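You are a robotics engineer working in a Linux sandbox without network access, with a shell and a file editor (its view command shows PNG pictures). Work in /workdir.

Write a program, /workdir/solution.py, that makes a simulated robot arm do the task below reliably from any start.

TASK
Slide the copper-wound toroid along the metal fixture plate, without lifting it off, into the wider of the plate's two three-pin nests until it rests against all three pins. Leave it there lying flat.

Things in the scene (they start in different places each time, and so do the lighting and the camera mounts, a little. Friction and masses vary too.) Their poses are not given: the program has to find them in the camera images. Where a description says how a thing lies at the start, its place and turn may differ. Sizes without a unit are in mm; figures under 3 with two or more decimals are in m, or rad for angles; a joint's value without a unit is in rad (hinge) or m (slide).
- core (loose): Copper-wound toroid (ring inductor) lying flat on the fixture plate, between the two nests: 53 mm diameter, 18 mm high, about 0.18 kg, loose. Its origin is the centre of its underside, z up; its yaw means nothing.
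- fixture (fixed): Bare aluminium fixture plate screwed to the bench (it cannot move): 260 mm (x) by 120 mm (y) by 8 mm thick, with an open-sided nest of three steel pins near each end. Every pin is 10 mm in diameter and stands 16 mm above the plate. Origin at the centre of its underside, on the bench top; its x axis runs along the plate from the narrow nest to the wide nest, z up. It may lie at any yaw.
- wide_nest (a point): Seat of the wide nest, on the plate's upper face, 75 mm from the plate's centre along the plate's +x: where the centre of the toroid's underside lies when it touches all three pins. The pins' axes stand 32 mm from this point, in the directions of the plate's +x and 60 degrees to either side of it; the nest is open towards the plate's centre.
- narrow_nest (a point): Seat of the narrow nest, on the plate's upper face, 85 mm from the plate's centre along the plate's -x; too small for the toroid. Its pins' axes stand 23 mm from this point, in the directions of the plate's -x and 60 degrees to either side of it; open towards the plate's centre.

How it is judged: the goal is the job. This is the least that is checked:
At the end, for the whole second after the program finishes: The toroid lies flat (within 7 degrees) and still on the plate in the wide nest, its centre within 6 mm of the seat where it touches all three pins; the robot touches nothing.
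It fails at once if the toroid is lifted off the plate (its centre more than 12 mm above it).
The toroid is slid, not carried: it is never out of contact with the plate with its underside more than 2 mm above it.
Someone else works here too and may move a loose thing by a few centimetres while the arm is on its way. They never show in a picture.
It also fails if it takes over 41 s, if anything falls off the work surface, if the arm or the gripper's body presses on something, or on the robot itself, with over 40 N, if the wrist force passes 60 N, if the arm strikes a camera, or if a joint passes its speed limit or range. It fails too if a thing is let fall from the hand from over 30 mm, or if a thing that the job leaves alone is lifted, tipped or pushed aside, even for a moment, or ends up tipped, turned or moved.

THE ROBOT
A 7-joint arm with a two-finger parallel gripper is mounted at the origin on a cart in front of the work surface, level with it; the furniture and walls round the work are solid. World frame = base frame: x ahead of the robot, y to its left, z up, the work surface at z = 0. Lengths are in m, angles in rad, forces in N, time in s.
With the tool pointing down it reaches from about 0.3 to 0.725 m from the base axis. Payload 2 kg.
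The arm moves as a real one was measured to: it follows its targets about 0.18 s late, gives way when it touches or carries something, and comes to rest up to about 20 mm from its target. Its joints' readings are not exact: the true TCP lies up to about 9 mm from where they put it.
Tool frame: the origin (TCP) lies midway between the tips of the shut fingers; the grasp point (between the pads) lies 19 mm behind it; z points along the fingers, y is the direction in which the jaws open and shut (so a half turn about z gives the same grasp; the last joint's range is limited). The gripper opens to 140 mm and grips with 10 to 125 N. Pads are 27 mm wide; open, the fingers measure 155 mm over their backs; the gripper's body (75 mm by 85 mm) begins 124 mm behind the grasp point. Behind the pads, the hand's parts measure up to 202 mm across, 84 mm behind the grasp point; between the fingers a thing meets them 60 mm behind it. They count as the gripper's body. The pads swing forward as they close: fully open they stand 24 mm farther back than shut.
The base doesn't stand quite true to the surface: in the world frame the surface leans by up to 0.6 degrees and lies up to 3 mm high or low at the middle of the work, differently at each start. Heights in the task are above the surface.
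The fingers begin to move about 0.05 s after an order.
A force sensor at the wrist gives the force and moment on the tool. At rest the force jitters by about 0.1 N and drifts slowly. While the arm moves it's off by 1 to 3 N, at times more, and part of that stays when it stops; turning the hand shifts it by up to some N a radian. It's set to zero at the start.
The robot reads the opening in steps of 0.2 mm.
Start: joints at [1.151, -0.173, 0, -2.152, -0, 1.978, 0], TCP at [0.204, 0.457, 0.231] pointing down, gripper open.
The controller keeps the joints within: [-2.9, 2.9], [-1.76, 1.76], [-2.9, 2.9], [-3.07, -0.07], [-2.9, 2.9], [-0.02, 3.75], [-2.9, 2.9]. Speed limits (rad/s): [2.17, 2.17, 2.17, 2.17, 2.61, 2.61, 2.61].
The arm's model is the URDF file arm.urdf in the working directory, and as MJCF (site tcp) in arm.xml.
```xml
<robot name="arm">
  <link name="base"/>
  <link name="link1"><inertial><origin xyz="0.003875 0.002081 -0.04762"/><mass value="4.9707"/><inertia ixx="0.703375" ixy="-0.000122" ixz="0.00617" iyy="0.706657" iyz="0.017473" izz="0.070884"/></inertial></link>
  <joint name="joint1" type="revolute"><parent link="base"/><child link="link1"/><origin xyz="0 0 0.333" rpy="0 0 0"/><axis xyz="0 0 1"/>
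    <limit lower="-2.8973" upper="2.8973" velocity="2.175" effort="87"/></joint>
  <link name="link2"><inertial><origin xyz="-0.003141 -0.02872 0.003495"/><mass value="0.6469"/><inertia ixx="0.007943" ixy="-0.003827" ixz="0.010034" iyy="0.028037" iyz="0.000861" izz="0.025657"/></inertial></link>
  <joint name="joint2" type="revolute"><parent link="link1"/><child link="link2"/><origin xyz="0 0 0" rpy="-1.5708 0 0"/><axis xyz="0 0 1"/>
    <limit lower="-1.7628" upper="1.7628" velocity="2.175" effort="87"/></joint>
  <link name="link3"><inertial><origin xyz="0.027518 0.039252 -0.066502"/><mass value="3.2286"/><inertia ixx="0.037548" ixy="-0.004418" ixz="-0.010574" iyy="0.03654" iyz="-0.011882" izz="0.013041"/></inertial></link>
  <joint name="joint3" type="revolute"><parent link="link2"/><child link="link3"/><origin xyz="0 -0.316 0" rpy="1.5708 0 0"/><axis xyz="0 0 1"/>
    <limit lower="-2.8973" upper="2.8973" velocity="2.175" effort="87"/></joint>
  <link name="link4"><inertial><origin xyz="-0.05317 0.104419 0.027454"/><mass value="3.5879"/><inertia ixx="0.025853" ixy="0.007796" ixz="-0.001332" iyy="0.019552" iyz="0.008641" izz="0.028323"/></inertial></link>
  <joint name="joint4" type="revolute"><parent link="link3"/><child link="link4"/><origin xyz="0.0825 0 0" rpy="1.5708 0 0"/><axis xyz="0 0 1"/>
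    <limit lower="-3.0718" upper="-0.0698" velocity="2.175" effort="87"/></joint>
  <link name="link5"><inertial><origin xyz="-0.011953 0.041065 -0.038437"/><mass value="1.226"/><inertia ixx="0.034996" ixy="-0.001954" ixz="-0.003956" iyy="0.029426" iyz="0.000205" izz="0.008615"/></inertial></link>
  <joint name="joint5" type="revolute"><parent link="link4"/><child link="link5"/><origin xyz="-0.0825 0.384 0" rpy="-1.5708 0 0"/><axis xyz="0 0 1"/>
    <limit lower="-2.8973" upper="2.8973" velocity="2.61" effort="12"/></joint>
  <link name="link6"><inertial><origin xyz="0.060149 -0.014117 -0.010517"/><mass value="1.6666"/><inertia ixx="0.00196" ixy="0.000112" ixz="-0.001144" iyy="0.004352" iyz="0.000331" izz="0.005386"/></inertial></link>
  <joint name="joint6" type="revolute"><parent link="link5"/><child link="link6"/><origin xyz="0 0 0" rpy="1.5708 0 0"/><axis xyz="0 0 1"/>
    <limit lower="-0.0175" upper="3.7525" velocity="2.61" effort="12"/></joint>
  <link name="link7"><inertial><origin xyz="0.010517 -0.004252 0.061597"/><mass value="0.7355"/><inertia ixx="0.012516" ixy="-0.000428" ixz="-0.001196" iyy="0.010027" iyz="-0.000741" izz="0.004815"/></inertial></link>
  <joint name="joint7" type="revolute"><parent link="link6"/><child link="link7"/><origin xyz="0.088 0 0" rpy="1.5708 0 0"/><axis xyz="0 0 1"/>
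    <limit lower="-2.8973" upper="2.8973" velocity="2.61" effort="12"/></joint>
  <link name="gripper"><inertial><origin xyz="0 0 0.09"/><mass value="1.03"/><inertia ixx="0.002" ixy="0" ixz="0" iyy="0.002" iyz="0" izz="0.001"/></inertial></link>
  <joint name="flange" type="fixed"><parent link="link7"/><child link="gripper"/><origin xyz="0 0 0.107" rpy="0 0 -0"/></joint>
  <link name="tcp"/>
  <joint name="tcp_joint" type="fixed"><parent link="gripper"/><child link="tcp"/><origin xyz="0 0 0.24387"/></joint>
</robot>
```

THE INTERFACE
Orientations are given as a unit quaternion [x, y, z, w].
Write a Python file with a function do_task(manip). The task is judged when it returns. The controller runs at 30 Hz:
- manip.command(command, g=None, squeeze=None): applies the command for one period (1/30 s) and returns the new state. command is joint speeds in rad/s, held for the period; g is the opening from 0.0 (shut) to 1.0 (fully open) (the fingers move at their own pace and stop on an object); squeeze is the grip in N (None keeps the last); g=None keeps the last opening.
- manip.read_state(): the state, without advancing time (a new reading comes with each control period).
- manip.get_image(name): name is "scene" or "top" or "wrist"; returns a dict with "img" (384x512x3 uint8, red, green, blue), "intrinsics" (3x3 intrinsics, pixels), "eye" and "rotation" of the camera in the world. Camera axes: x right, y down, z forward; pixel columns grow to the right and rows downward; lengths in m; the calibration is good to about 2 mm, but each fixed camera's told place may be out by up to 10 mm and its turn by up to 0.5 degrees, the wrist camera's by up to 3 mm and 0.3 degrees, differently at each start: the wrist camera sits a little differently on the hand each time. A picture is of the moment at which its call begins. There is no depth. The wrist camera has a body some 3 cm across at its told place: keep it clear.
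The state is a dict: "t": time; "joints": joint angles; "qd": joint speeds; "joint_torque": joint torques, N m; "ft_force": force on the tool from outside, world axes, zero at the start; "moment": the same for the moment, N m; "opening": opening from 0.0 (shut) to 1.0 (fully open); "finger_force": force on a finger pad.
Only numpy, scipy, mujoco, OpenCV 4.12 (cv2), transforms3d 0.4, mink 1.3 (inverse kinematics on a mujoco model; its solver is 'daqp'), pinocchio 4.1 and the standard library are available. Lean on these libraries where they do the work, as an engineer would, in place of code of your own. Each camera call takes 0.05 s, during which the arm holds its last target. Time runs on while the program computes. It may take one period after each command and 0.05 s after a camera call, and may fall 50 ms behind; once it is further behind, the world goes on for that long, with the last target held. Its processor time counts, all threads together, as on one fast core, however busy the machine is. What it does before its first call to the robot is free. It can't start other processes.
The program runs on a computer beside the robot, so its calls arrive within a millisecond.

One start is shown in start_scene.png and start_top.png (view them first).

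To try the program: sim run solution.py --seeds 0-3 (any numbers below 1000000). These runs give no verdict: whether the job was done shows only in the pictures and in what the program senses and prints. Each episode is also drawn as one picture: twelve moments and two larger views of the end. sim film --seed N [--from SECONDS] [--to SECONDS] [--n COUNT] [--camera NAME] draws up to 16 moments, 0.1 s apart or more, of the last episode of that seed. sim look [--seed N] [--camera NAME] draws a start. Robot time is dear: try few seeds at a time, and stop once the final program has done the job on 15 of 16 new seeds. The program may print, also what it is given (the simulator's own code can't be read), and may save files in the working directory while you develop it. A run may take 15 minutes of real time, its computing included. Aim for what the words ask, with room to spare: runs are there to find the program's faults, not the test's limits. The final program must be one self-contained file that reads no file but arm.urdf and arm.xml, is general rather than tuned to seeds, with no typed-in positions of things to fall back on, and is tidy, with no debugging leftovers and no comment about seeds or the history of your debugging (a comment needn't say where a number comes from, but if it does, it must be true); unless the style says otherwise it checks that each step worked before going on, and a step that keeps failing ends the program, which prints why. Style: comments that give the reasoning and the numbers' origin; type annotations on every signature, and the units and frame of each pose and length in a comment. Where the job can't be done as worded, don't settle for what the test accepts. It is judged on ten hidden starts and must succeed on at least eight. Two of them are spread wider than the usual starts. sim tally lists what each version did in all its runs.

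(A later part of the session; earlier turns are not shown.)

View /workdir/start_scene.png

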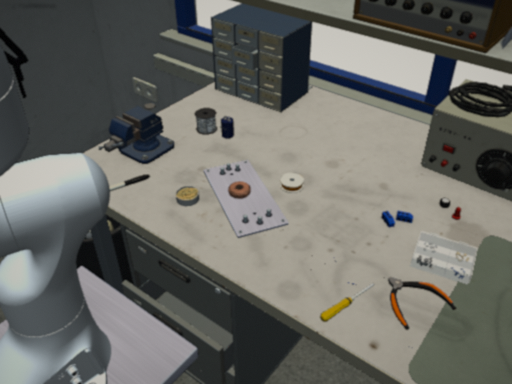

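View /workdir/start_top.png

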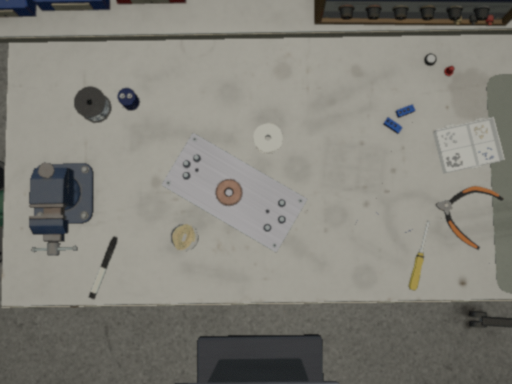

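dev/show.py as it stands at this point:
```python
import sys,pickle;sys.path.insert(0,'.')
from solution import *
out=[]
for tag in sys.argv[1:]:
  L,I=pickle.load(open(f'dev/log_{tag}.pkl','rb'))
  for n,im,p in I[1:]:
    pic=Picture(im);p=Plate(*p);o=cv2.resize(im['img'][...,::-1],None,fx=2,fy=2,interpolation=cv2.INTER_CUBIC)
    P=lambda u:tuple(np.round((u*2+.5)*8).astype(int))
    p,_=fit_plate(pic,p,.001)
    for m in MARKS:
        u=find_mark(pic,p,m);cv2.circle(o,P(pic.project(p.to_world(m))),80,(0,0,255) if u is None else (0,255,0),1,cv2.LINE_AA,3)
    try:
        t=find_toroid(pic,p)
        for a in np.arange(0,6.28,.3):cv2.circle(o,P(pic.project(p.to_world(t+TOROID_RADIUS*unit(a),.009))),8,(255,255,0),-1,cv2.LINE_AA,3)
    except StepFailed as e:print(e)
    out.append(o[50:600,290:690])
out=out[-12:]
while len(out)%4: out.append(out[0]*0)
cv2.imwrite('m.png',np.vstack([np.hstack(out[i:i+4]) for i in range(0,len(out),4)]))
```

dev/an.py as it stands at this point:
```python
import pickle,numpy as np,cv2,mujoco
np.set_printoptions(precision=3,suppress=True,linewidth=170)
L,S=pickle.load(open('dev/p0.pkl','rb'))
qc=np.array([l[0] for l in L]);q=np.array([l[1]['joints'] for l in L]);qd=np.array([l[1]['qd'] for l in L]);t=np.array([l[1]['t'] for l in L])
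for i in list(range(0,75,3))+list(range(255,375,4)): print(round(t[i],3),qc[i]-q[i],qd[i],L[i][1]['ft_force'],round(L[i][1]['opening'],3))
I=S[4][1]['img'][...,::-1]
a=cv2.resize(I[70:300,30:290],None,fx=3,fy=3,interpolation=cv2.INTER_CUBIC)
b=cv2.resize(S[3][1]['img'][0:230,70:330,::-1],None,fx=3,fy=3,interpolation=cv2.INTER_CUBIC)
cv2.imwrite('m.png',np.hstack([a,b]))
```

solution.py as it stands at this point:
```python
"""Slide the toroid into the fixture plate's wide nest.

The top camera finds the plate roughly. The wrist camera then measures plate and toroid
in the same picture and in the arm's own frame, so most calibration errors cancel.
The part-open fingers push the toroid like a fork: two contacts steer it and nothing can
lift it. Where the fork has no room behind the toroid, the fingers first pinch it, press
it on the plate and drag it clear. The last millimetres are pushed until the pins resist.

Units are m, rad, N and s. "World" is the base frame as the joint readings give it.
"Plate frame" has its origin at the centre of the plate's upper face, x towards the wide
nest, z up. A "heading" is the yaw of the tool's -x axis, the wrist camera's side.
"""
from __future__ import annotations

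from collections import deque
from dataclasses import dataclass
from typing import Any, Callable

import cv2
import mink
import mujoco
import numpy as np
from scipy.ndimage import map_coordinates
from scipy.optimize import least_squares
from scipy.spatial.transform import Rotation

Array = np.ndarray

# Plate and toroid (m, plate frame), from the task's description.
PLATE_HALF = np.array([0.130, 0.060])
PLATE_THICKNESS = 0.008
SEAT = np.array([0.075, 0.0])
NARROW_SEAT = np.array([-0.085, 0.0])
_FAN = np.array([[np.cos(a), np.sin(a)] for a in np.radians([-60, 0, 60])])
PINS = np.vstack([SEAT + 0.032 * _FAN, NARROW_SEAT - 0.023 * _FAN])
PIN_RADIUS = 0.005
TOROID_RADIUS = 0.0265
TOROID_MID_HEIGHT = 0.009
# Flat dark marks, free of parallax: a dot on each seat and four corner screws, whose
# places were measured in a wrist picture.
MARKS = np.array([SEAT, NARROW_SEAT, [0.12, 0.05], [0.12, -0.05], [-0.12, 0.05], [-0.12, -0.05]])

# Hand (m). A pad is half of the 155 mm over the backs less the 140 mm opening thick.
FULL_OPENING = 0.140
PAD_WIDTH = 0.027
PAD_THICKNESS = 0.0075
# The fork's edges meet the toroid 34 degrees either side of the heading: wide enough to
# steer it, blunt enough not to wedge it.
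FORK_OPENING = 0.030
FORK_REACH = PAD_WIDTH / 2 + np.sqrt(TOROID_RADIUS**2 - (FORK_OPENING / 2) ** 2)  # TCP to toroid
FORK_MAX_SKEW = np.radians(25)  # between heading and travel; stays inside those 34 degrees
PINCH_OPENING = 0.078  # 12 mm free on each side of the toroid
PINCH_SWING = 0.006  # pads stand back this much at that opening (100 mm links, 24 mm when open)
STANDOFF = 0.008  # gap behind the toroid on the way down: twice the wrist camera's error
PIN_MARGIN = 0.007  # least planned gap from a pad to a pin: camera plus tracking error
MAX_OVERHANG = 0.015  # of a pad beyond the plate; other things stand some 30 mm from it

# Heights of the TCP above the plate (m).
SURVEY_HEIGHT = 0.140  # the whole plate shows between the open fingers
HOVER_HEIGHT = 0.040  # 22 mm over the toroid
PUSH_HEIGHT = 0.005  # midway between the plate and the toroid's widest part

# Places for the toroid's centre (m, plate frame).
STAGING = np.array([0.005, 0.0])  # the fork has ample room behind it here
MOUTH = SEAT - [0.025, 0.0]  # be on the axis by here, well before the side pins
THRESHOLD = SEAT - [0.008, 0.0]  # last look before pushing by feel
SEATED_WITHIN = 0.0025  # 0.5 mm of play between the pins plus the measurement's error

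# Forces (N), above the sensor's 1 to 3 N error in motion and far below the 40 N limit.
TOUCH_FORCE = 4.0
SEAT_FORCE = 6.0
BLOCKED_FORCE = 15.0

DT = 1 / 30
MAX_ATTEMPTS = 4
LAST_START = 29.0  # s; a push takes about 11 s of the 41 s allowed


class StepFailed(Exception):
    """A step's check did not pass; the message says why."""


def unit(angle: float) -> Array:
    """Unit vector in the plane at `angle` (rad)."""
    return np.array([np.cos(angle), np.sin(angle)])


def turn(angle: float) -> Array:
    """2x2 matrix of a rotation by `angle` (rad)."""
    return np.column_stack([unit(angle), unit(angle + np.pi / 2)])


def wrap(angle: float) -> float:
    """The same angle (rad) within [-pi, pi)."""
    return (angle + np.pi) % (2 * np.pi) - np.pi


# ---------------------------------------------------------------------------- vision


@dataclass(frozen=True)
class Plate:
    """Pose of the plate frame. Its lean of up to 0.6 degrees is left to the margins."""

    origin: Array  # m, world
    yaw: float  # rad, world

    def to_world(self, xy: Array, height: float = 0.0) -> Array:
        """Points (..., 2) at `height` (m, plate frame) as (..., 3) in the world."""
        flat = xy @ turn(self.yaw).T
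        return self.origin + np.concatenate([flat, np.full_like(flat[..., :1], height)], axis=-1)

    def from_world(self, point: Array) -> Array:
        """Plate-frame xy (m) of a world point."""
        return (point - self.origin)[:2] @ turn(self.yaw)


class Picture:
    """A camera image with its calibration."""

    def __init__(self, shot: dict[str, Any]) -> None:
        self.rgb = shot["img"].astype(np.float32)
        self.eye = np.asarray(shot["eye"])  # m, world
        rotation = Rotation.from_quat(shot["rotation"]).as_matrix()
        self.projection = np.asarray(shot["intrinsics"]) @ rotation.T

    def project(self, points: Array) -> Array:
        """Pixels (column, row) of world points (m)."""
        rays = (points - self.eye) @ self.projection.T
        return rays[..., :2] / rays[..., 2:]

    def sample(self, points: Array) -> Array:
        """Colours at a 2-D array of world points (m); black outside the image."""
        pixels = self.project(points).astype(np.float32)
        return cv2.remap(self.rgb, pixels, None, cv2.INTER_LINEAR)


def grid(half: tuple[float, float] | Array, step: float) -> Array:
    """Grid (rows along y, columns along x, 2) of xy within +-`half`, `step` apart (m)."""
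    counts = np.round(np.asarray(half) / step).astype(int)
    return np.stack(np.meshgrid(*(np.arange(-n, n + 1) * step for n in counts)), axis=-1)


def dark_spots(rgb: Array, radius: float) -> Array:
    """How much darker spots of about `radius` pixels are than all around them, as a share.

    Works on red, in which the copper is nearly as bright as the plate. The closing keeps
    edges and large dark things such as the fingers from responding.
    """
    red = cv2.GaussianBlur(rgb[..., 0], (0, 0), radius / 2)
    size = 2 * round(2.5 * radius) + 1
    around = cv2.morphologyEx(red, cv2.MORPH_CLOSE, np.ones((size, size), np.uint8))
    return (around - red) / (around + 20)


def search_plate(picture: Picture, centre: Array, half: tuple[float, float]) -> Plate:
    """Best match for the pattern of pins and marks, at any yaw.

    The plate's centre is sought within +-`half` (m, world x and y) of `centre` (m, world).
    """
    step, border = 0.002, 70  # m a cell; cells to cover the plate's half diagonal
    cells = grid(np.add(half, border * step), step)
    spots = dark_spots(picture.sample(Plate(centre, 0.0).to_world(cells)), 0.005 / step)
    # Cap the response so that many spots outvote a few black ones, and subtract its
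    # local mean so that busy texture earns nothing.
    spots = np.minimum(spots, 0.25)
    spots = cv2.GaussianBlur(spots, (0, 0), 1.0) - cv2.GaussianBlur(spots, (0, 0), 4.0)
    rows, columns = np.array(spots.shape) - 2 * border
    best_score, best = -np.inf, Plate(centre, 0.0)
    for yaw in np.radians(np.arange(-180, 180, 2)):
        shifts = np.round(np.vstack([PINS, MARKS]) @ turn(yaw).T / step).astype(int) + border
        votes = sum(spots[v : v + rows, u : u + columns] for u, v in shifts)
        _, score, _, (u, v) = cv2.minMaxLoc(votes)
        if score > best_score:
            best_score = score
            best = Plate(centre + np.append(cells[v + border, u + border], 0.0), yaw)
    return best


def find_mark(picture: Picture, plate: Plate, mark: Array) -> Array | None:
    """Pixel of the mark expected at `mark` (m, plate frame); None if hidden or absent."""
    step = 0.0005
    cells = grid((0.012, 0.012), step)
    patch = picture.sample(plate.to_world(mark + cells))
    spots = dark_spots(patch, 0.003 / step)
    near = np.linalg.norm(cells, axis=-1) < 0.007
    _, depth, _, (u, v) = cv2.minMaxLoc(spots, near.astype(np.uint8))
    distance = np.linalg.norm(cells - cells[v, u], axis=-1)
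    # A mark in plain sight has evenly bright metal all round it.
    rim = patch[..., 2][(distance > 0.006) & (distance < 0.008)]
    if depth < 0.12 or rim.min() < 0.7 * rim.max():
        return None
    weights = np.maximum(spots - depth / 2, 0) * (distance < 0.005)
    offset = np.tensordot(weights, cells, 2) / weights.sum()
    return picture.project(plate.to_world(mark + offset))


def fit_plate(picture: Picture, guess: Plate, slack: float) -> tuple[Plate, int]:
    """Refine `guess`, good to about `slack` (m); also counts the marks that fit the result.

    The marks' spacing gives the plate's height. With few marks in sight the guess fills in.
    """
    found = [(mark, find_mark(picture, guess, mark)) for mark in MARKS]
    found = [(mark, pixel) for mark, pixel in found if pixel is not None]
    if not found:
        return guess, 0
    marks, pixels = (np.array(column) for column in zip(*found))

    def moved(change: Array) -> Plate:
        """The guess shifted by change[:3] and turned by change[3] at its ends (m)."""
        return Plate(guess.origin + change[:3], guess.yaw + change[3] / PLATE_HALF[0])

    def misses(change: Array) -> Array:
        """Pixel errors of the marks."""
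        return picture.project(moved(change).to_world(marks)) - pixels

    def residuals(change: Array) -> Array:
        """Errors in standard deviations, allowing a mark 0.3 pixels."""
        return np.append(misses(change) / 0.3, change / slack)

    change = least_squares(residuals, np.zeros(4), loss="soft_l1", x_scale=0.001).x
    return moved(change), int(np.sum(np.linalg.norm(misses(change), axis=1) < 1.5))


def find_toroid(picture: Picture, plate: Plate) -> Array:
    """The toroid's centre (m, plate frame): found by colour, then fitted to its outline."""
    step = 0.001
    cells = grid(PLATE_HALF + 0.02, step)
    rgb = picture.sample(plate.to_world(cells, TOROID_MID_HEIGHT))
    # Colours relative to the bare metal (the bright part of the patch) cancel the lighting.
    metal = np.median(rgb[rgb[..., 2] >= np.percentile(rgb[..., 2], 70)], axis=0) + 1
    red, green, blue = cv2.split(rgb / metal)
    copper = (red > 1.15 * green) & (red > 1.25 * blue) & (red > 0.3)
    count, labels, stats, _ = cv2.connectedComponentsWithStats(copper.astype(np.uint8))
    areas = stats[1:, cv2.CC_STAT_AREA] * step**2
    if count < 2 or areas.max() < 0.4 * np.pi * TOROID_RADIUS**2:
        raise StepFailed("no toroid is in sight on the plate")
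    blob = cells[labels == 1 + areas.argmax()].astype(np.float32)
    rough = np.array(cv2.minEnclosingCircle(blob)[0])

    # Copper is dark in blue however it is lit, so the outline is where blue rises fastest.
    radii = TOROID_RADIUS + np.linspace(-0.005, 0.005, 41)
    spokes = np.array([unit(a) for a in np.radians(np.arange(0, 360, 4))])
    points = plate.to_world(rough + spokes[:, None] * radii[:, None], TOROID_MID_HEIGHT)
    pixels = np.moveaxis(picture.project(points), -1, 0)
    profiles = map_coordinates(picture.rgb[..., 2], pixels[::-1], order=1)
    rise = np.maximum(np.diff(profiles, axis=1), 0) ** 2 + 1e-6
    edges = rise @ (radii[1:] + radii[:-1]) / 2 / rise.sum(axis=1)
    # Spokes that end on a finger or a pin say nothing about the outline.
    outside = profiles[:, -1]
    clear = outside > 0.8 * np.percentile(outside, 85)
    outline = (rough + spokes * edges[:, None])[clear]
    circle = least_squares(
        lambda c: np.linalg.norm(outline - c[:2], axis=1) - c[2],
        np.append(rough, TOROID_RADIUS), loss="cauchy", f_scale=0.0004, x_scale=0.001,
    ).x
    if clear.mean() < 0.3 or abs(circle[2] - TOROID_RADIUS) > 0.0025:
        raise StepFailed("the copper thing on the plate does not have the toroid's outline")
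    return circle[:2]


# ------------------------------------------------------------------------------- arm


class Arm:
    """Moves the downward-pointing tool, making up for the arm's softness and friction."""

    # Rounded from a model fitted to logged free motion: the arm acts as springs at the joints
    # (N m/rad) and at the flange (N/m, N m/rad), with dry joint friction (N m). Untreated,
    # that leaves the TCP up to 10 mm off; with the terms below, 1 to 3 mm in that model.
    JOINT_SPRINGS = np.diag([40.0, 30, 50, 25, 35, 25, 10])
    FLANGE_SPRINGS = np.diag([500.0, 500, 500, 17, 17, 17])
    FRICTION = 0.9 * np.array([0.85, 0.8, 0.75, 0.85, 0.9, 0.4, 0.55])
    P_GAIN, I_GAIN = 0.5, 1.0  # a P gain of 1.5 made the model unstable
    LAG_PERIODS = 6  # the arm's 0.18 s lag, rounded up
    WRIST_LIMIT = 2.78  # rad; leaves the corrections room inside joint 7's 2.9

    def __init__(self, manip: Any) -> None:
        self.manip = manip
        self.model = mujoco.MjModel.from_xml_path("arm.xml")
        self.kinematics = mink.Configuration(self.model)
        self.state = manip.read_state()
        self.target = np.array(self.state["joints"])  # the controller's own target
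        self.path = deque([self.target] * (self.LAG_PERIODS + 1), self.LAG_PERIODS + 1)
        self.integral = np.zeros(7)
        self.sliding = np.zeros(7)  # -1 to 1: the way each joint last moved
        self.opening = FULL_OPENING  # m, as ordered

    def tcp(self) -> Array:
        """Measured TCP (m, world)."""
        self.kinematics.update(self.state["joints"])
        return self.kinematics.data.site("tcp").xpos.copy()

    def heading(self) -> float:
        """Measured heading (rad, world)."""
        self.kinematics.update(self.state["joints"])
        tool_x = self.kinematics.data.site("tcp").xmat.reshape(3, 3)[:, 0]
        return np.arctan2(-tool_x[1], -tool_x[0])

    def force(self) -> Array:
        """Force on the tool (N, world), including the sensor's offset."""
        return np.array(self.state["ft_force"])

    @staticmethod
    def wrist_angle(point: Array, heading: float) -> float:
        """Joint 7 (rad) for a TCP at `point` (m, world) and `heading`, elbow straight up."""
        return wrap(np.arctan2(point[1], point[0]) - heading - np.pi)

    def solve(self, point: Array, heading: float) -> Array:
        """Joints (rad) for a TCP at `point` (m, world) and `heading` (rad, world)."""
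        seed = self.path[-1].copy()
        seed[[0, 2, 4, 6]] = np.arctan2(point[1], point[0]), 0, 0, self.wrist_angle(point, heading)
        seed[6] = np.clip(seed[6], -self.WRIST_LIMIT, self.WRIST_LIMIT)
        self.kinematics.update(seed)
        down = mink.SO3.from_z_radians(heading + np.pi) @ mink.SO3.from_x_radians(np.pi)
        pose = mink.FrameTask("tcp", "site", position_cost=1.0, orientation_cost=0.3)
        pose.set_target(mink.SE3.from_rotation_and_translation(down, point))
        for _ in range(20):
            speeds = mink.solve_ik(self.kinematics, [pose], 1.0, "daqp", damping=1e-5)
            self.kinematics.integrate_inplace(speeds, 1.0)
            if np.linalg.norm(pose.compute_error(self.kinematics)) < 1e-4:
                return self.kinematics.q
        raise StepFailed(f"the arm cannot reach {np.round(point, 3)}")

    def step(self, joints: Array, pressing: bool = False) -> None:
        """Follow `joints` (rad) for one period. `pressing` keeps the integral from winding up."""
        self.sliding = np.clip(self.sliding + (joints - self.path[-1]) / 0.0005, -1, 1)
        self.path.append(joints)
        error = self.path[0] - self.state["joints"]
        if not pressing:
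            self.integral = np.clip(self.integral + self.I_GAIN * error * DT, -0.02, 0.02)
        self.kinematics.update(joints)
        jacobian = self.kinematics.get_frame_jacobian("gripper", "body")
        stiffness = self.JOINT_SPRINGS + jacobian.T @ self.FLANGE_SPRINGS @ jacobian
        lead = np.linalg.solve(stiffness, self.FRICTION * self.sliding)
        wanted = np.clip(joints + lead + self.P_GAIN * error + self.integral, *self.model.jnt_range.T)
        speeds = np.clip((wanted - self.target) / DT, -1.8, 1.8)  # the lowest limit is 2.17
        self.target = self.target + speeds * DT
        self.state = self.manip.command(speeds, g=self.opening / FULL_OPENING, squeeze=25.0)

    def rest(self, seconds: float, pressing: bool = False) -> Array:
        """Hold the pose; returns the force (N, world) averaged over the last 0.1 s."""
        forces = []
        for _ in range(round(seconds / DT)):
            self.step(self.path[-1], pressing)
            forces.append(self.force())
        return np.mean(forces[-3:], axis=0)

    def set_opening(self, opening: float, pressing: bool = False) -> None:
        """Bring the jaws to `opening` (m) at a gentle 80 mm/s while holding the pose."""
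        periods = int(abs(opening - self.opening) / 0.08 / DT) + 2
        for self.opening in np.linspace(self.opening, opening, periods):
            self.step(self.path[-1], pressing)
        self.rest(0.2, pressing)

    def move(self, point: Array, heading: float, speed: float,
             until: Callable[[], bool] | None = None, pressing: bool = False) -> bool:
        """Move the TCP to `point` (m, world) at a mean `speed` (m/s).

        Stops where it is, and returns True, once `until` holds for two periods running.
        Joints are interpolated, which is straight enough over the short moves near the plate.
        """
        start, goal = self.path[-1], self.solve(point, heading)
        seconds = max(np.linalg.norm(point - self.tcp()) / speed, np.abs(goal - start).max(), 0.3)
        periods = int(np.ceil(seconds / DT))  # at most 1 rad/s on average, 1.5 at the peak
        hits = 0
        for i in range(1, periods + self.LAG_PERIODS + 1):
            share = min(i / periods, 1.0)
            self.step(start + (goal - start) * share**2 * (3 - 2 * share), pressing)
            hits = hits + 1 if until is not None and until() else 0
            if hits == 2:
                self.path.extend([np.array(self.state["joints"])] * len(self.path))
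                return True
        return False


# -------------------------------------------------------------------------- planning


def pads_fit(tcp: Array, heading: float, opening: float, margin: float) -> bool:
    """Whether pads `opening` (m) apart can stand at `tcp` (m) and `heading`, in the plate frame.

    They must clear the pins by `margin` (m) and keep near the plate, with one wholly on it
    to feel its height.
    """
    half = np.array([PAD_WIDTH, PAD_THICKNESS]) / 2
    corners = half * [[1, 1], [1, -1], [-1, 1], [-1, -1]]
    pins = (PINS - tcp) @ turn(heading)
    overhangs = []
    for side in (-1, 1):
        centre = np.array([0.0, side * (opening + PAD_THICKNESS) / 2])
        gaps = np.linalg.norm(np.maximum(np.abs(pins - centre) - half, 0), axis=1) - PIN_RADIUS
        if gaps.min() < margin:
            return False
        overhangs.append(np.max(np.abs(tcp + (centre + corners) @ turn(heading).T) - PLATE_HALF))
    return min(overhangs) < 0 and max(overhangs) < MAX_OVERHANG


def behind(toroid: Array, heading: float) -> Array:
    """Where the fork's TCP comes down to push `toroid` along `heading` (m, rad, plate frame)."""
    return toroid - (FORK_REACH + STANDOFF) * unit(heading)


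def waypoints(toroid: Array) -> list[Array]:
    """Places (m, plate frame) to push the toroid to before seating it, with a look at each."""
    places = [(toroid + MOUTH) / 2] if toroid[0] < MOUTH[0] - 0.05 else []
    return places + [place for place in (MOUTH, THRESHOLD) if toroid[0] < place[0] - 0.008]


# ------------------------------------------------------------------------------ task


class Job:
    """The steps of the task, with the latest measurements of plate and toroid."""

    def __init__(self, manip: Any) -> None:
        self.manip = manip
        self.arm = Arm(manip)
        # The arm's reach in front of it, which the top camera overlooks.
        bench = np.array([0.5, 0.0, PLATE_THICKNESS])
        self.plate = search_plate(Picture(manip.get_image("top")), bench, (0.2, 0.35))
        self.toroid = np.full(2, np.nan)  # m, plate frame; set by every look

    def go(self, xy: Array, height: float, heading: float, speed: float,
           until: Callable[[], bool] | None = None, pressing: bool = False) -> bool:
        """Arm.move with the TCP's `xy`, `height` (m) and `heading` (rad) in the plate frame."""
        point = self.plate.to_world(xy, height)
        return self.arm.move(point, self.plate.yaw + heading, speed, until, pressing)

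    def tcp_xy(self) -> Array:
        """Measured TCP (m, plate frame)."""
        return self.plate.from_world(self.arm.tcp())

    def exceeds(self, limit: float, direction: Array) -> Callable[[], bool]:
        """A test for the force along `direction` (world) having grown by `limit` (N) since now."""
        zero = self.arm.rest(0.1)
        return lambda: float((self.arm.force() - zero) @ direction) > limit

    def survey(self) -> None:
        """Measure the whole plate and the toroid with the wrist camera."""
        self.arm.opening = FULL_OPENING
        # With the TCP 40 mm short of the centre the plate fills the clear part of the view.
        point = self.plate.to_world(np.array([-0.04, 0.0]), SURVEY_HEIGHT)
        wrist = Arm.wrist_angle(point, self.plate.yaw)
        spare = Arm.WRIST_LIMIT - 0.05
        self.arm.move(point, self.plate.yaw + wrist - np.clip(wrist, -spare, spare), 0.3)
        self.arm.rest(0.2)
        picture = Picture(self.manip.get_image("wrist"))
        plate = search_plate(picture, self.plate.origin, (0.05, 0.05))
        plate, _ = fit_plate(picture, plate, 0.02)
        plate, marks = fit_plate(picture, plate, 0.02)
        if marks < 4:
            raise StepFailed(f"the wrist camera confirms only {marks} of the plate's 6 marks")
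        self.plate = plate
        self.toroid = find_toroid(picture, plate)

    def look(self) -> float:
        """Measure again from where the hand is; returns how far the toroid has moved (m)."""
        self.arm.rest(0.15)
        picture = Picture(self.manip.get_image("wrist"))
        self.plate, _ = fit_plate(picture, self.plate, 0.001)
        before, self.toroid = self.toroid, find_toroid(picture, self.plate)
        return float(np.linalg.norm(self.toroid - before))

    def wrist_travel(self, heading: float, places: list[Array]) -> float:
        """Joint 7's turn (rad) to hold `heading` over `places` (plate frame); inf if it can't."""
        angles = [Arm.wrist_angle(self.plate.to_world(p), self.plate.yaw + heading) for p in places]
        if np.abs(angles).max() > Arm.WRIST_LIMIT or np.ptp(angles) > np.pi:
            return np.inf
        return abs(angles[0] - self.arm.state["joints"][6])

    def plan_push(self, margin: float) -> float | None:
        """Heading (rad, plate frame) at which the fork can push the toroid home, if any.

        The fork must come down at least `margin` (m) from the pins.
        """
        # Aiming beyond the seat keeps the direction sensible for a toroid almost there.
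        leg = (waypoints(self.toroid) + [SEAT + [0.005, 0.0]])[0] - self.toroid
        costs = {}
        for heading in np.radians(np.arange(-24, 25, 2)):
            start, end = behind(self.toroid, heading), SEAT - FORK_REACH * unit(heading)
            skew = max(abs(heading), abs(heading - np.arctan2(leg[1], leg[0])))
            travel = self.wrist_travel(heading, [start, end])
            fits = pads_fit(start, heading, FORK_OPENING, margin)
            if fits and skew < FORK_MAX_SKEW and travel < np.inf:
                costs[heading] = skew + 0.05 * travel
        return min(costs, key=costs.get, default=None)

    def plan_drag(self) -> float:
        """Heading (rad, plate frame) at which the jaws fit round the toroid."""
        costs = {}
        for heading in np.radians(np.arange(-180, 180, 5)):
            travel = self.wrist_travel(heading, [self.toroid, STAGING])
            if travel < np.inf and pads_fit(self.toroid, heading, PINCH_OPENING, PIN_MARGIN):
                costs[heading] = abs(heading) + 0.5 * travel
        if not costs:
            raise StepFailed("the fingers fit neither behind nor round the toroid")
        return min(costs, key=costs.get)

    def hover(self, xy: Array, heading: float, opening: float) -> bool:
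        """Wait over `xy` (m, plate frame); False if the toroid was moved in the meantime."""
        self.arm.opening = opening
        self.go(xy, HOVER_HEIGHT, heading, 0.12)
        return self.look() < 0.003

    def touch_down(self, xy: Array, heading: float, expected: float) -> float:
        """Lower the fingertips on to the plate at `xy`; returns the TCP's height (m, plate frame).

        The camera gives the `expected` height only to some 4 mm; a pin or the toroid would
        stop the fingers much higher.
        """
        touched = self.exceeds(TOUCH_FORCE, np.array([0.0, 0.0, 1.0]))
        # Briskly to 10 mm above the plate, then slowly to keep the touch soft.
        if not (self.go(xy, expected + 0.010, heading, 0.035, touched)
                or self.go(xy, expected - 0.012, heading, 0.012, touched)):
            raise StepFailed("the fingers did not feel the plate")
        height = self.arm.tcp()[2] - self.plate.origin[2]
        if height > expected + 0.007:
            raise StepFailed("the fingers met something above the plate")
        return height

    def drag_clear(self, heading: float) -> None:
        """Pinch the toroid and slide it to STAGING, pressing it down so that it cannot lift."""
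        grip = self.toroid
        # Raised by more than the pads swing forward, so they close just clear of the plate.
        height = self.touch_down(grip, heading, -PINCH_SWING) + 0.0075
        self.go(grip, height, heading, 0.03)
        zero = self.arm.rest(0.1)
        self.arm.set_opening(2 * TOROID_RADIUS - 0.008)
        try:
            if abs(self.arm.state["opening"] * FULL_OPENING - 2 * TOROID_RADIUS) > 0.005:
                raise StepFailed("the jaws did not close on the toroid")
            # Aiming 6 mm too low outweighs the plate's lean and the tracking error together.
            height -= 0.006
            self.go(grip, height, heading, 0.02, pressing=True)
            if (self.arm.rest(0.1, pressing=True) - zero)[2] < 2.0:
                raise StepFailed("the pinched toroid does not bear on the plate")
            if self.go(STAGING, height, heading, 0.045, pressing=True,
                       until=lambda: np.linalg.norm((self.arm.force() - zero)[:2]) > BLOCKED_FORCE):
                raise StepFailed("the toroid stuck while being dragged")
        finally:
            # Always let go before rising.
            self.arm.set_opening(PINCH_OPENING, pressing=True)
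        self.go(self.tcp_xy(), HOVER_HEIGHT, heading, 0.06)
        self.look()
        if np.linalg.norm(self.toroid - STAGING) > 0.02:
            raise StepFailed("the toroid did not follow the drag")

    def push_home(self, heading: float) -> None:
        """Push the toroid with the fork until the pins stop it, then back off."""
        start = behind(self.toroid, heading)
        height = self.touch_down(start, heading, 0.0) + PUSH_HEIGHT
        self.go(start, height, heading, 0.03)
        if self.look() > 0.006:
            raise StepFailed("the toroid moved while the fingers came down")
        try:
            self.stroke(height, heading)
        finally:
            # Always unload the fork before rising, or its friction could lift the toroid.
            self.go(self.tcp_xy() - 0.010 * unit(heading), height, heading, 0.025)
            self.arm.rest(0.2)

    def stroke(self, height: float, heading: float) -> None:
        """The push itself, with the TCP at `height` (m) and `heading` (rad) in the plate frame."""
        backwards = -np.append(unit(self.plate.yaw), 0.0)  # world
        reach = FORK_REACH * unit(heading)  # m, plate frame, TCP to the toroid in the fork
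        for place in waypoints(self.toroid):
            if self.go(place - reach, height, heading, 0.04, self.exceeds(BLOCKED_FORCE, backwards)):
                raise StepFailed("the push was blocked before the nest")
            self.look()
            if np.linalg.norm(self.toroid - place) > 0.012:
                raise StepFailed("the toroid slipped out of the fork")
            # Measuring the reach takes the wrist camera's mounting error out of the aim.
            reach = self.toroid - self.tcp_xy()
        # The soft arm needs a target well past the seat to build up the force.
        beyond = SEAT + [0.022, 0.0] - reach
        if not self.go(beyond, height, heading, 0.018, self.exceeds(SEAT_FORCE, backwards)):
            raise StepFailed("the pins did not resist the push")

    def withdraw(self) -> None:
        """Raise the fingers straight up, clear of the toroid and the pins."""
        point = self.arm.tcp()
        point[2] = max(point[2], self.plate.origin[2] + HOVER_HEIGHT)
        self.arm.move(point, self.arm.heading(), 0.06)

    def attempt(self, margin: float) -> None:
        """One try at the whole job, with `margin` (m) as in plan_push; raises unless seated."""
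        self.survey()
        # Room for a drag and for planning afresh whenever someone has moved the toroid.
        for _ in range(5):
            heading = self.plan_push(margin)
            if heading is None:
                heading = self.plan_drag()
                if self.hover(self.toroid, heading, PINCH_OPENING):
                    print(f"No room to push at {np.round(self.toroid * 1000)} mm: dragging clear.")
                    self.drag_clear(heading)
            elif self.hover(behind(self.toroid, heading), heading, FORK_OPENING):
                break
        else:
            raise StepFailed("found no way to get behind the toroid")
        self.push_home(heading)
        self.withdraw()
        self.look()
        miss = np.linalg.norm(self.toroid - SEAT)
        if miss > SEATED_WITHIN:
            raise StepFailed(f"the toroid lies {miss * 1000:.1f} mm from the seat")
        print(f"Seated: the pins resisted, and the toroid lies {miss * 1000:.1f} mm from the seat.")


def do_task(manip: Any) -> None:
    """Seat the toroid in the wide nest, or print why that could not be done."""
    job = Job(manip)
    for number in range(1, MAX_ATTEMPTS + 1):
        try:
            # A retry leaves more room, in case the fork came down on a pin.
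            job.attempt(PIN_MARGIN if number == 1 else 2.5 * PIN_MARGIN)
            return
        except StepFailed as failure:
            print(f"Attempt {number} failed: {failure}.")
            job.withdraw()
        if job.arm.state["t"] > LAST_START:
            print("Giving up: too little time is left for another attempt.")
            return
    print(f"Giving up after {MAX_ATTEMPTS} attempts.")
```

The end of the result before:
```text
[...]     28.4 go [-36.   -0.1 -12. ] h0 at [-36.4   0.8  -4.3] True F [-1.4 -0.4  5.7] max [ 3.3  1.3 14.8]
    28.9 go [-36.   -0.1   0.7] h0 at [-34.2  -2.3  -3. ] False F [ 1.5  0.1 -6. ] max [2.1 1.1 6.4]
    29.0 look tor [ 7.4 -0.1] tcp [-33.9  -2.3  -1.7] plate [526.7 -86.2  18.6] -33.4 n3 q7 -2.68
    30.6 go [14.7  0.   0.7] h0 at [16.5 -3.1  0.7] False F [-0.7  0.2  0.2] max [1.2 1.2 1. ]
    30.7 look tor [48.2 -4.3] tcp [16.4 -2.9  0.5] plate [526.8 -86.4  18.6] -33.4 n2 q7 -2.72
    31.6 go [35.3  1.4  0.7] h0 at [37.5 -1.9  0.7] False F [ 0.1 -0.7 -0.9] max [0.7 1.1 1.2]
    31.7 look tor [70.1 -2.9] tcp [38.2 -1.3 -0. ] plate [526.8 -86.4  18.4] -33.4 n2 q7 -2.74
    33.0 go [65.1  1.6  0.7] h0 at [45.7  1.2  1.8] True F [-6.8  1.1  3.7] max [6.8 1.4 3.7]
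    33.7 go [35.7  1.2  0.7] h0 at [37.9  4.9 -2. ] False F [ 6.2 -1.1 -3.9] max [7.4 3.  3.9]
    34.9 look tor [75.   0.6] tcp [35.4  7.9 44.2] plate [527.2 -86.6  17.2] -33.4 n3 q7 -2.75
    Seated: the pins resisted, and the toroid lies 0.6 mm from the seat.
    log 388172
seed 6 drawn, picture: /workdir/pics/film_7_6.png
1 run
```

```bash
cd /workdir; sim film --seed 6 --from 17 --to 24 --n 12 --camera scene; python dev/show.py 382289; ls -t pics | head -1; cp pics/$(ls -t pics | head -1) f.png
```

View /workdir/f.png

View /workdir/m.png

```text
picture: /workdir/pics/part_0_6.png
part_0_6.png
```

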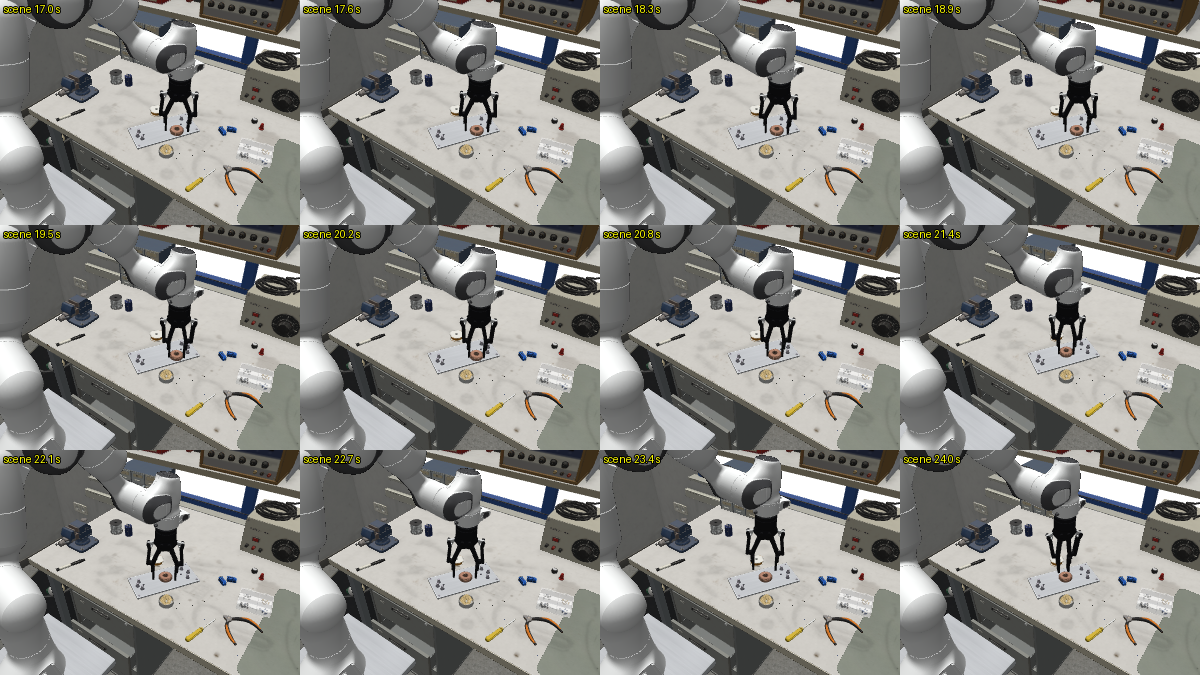

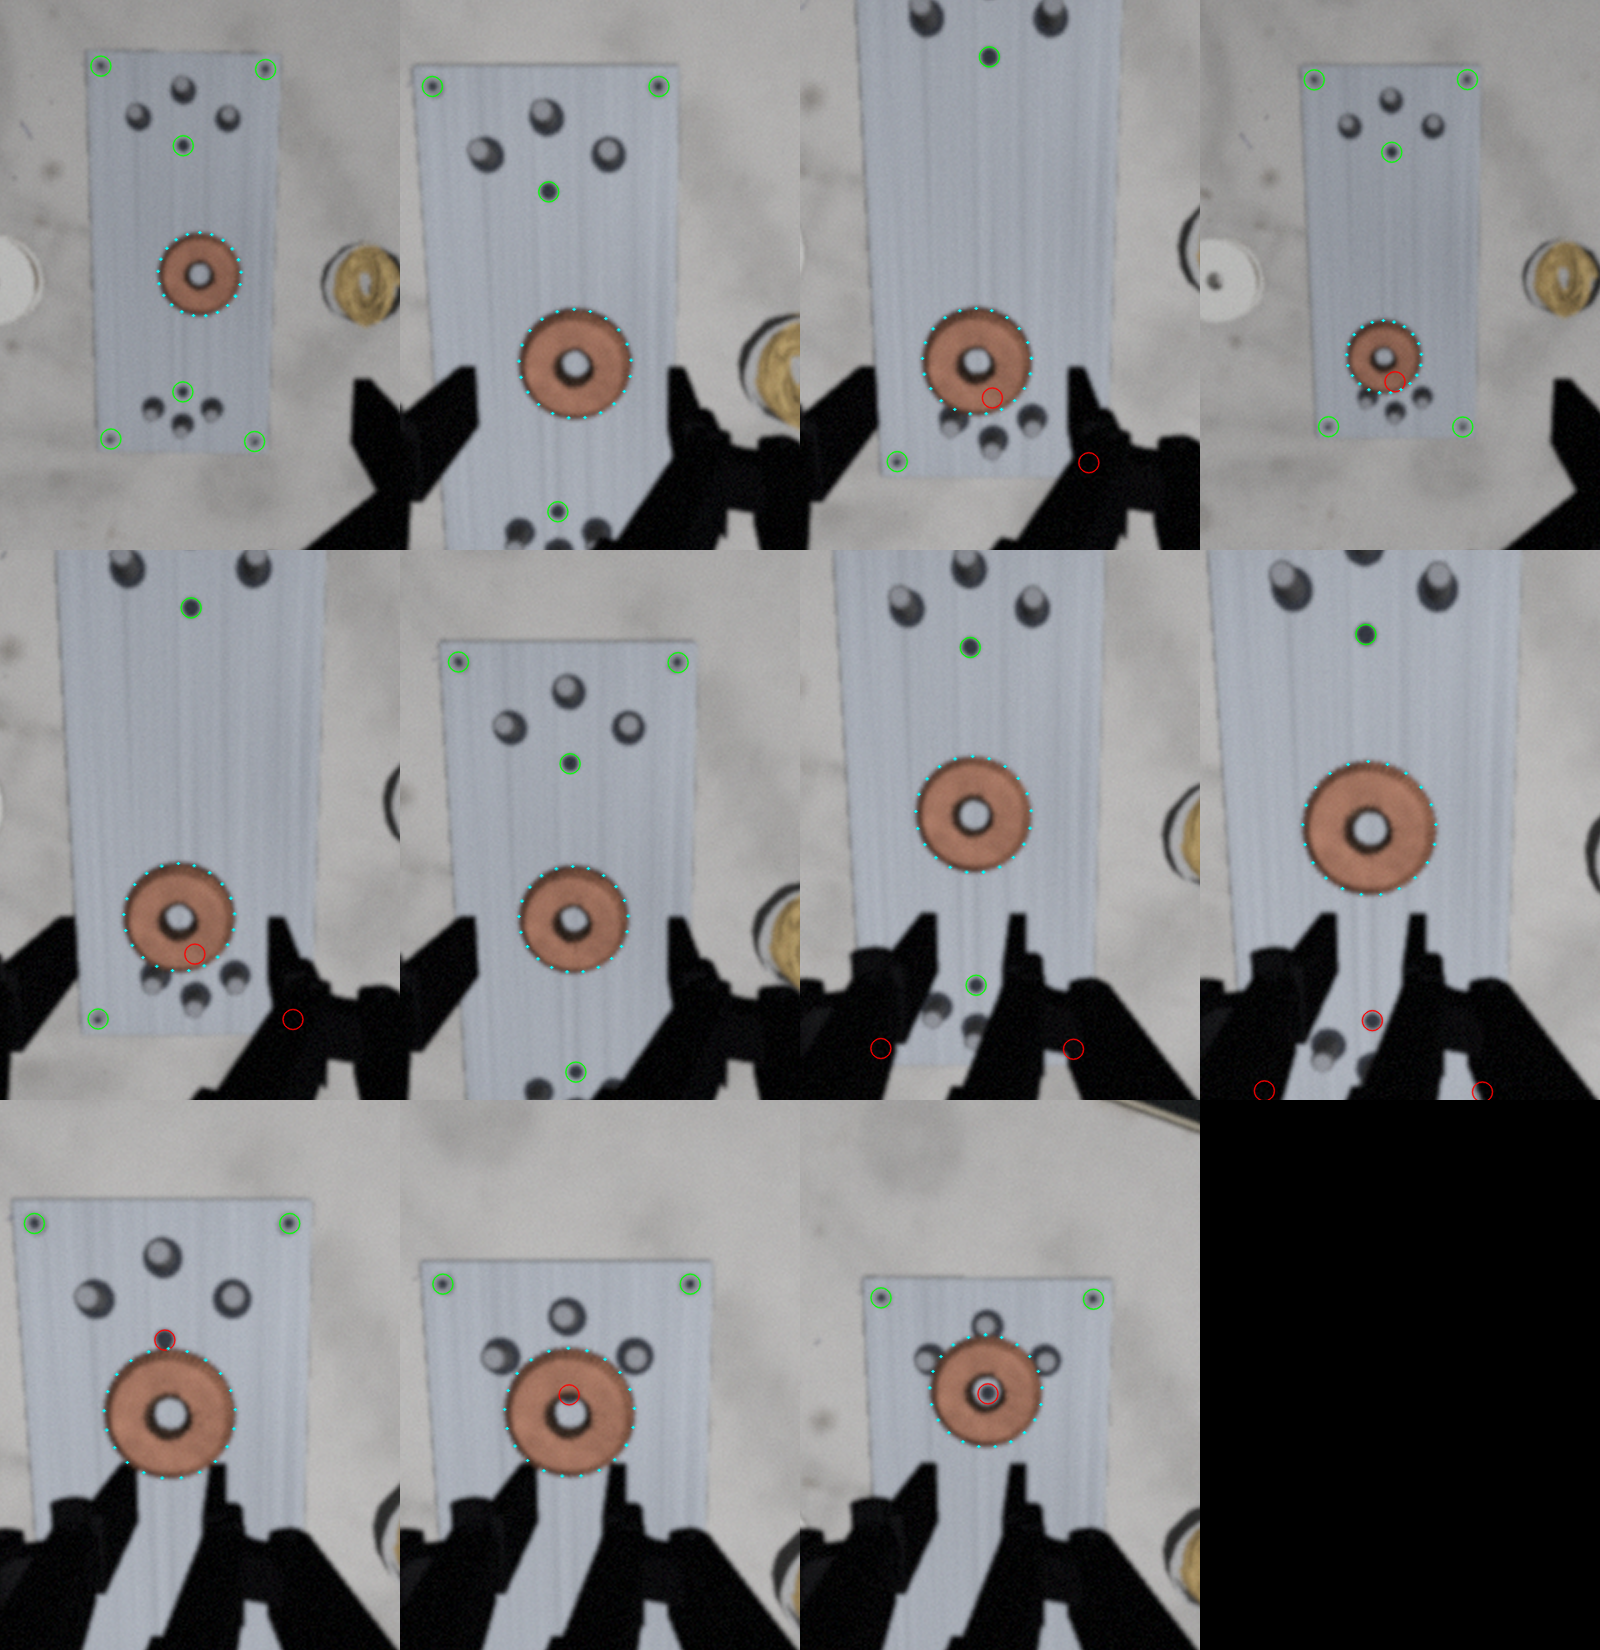

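```bash
cd /workdir; python - <<'E'
s=open('solution.py').read()
def R(a,b):
    global s
    assert s.count(a)==1,a
    s=s.replace(a,b)
R("SEATED_WITHIN = 0.0025  # 0.5 mm of play between the pins plus the measurement's error","SEATED_WITHIN = 0.003  # a toroid lying against the pins measures up to 2 mm from the seat")
R("[0.022, 0.0]","[0.030, 0.0]")
R('''        return self.look() < 0.003
''','''        moved = self.look()
        if moved > 0.003:
            print(f"The toroid has moved {moved * 1000:.0f} mm: planning afresh.")
        return moved <= 0.003
''')
R('''        self.toroid = find_toroid(picture, plate)
''','''        self.toroid = find_toroid(picture, plate)
        print(f"Plate at {np.round(plate.origin, 3)} m, yaw {np.degrees(plate.yaw):.0f} degrees; "
              f"toroid at {np.round(self.toroid * 1000)} mm on it.")
''')
open('solution.py','w').write(s)
E
for s in $(seq 100 123); do sim look --seed $s --camera top; done | awk '{print $2}' > dev/looks.txt
cat > dev/vt2.py <<'E'
import sys,pickle,time;sys.path.insert(0,'.')
from solution import *
np.set_printoptions(precision=3,suppress=True,linewidth=170)
L,S=pickle.load(open('dev/p0.pkl','rb'))
out=[]
for f in open('dev/looks.txt').read().split():
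    im=cv2.imread(f);pic=Picture({**S[0][1],'img':im[...,::-1]});p=search_plate(pic,np.array([.5,0,.008]),(.2,.35))
    try: t=find_toroid(pic,p)
    except StepFailed as e:t=e
    print(p.origin,round(np.degrees(p.yaw)),t)
    for u in pic.project(p.to_world(PINS[:3])):cv2.circle(im,tuple(map(int,u)),6,(0,0,255))
    out.append(im[80:300,130:430])
cv2.imwrite('m.png',np.vstack([np.hstack(out[i:i+6]) for i in range(0,24,6)]))
class M:
    def read_state(s): return {'joints':np.array([1.151,-.173,0,-2.152,0,1.978,0])}
j=Job.__new__(Job);j.arm=Arm(M());rng=np.random.default_rng(0);bad=0;Q=[]
for i in range(1500):
    j.plate=Plate(np.array([rng.uniform(.4,.6),rng.uniform(-.22,.22),.01]),rng.uniform(-np.pi,np.pi));j.toroid=STAGING+rng.uniform(-.006,.006,2)
    h=j.plan_push(.0175)
    if h is None: bad+=1;print('none',j.plate,j.toroid);continue
    for xy,z in((behind(j.toroid,h),.04),(SEAT+[.03,0]-FORK_REACH*unit(h),0)):Q.append(j.arm.solve(j.plate.to_world(xy,z),j.plate.yaw+h))
print(bad,np.min(Q,0),np.max(Q,0))
j.plate=Plate(np.array([.5,0,.01]),2.)
for y in range(50,-51,-10):
    r=''
    for x in range(-80,80,5):
        j.toroid=np.array([x,y])/1e3
        if np.linalg.norm(PINS-j.toroid,axis=1).min()<.0315:r+='#';continue
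        if j.plan_push(PIN_MARGIN) is not None:r+='p';continue
        try:j.plan_drag();r+='d'
        except StepFailed:r+='X'
    print(r)
E
python dev/vt2.py
```

View /workdir/m.png

```text
[0.554 0.014 0.008] 176 [-0.003 -0.017]
[ 0.604 -0.048  0.008] 28 [-0.002  0.013]
[0.474 0.004 0.008] -70 [ 0.003 -0.011]
[ 0.478 -0.056  0.008] 110 [ 0.022 -0.01 ]
[0.53  0.076 0.008] -150 [0.02  0.019]
[0.546 0.012 0.008] 8 [-0.018  0.012]
[ 0.574 -0.012  0.008] -30 [ 0.028 -0.012]
[ 0.476 -0.02   0.008] 68 [-0.028 -0.004]
[0.556 0.076 0.008] -42 [0.009 0.014]
[0.54  0.096 0.008] -56 [0.021 0.017]
[0.538 0.042 0.008] 6 [-0.014  0.019]
[0.55  0.02  0.008] 66 [-0.039  0.001]
[ 0.498 -0.018  0.008] -168 [-0.011  0.005]
[0.498 0.044 0.008] 66 [ 0.015 -0.012]
[ 0.508 -0.114  0.008] 66 [ 0.029 -0.   ]
[0.544 0.11  0.008] 116 [-0.003  0.002]
[0.488 0.134 0.008] 166 [-0.033  0.004]
[ 0.48  -0.086  0.008] -76 [ 0.039 -0.001]
[0.528 0.142 0.008] -102 [0.005 0.008]
[ 0.49  -0.002  0.008] -128 [0.001 0.019]
[ 0.51  -0.074  0.008] 40 [-0.038  0.011]
[0.524 0.064 0.008] 40 [ 0.005 -0.008]
[ 0.496 -0.14   0.008] -110 [0.008 0.011]
[ 0.506 -0.07   0.008] -112 [0.02  0.008]
0 [-0.607 -0.304 -0.001 -2.9   -0.001  2.227 -2.801] [ 0.597  0.643  0.001 -1.603  0.001  2.647  2.794]
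dddddddddddddddddddddddddddddd##
##dddddddddpppppddddddddddddd###
###dddddddpppppppppppddddddd####
###ddddddppppppppppppppddpddp###
###ddddddpppppppppppppppppppp###
##dddddddppppppppppppppppppppppp
###ddddddpppppppppppppppppppp###
###ddddddppppppppppppppddpddp###
###dddddddpppppppppppddddddd####
##dddddddddpppppddddddddddddd###
dddddddddddddddddddddddddddddd##
```

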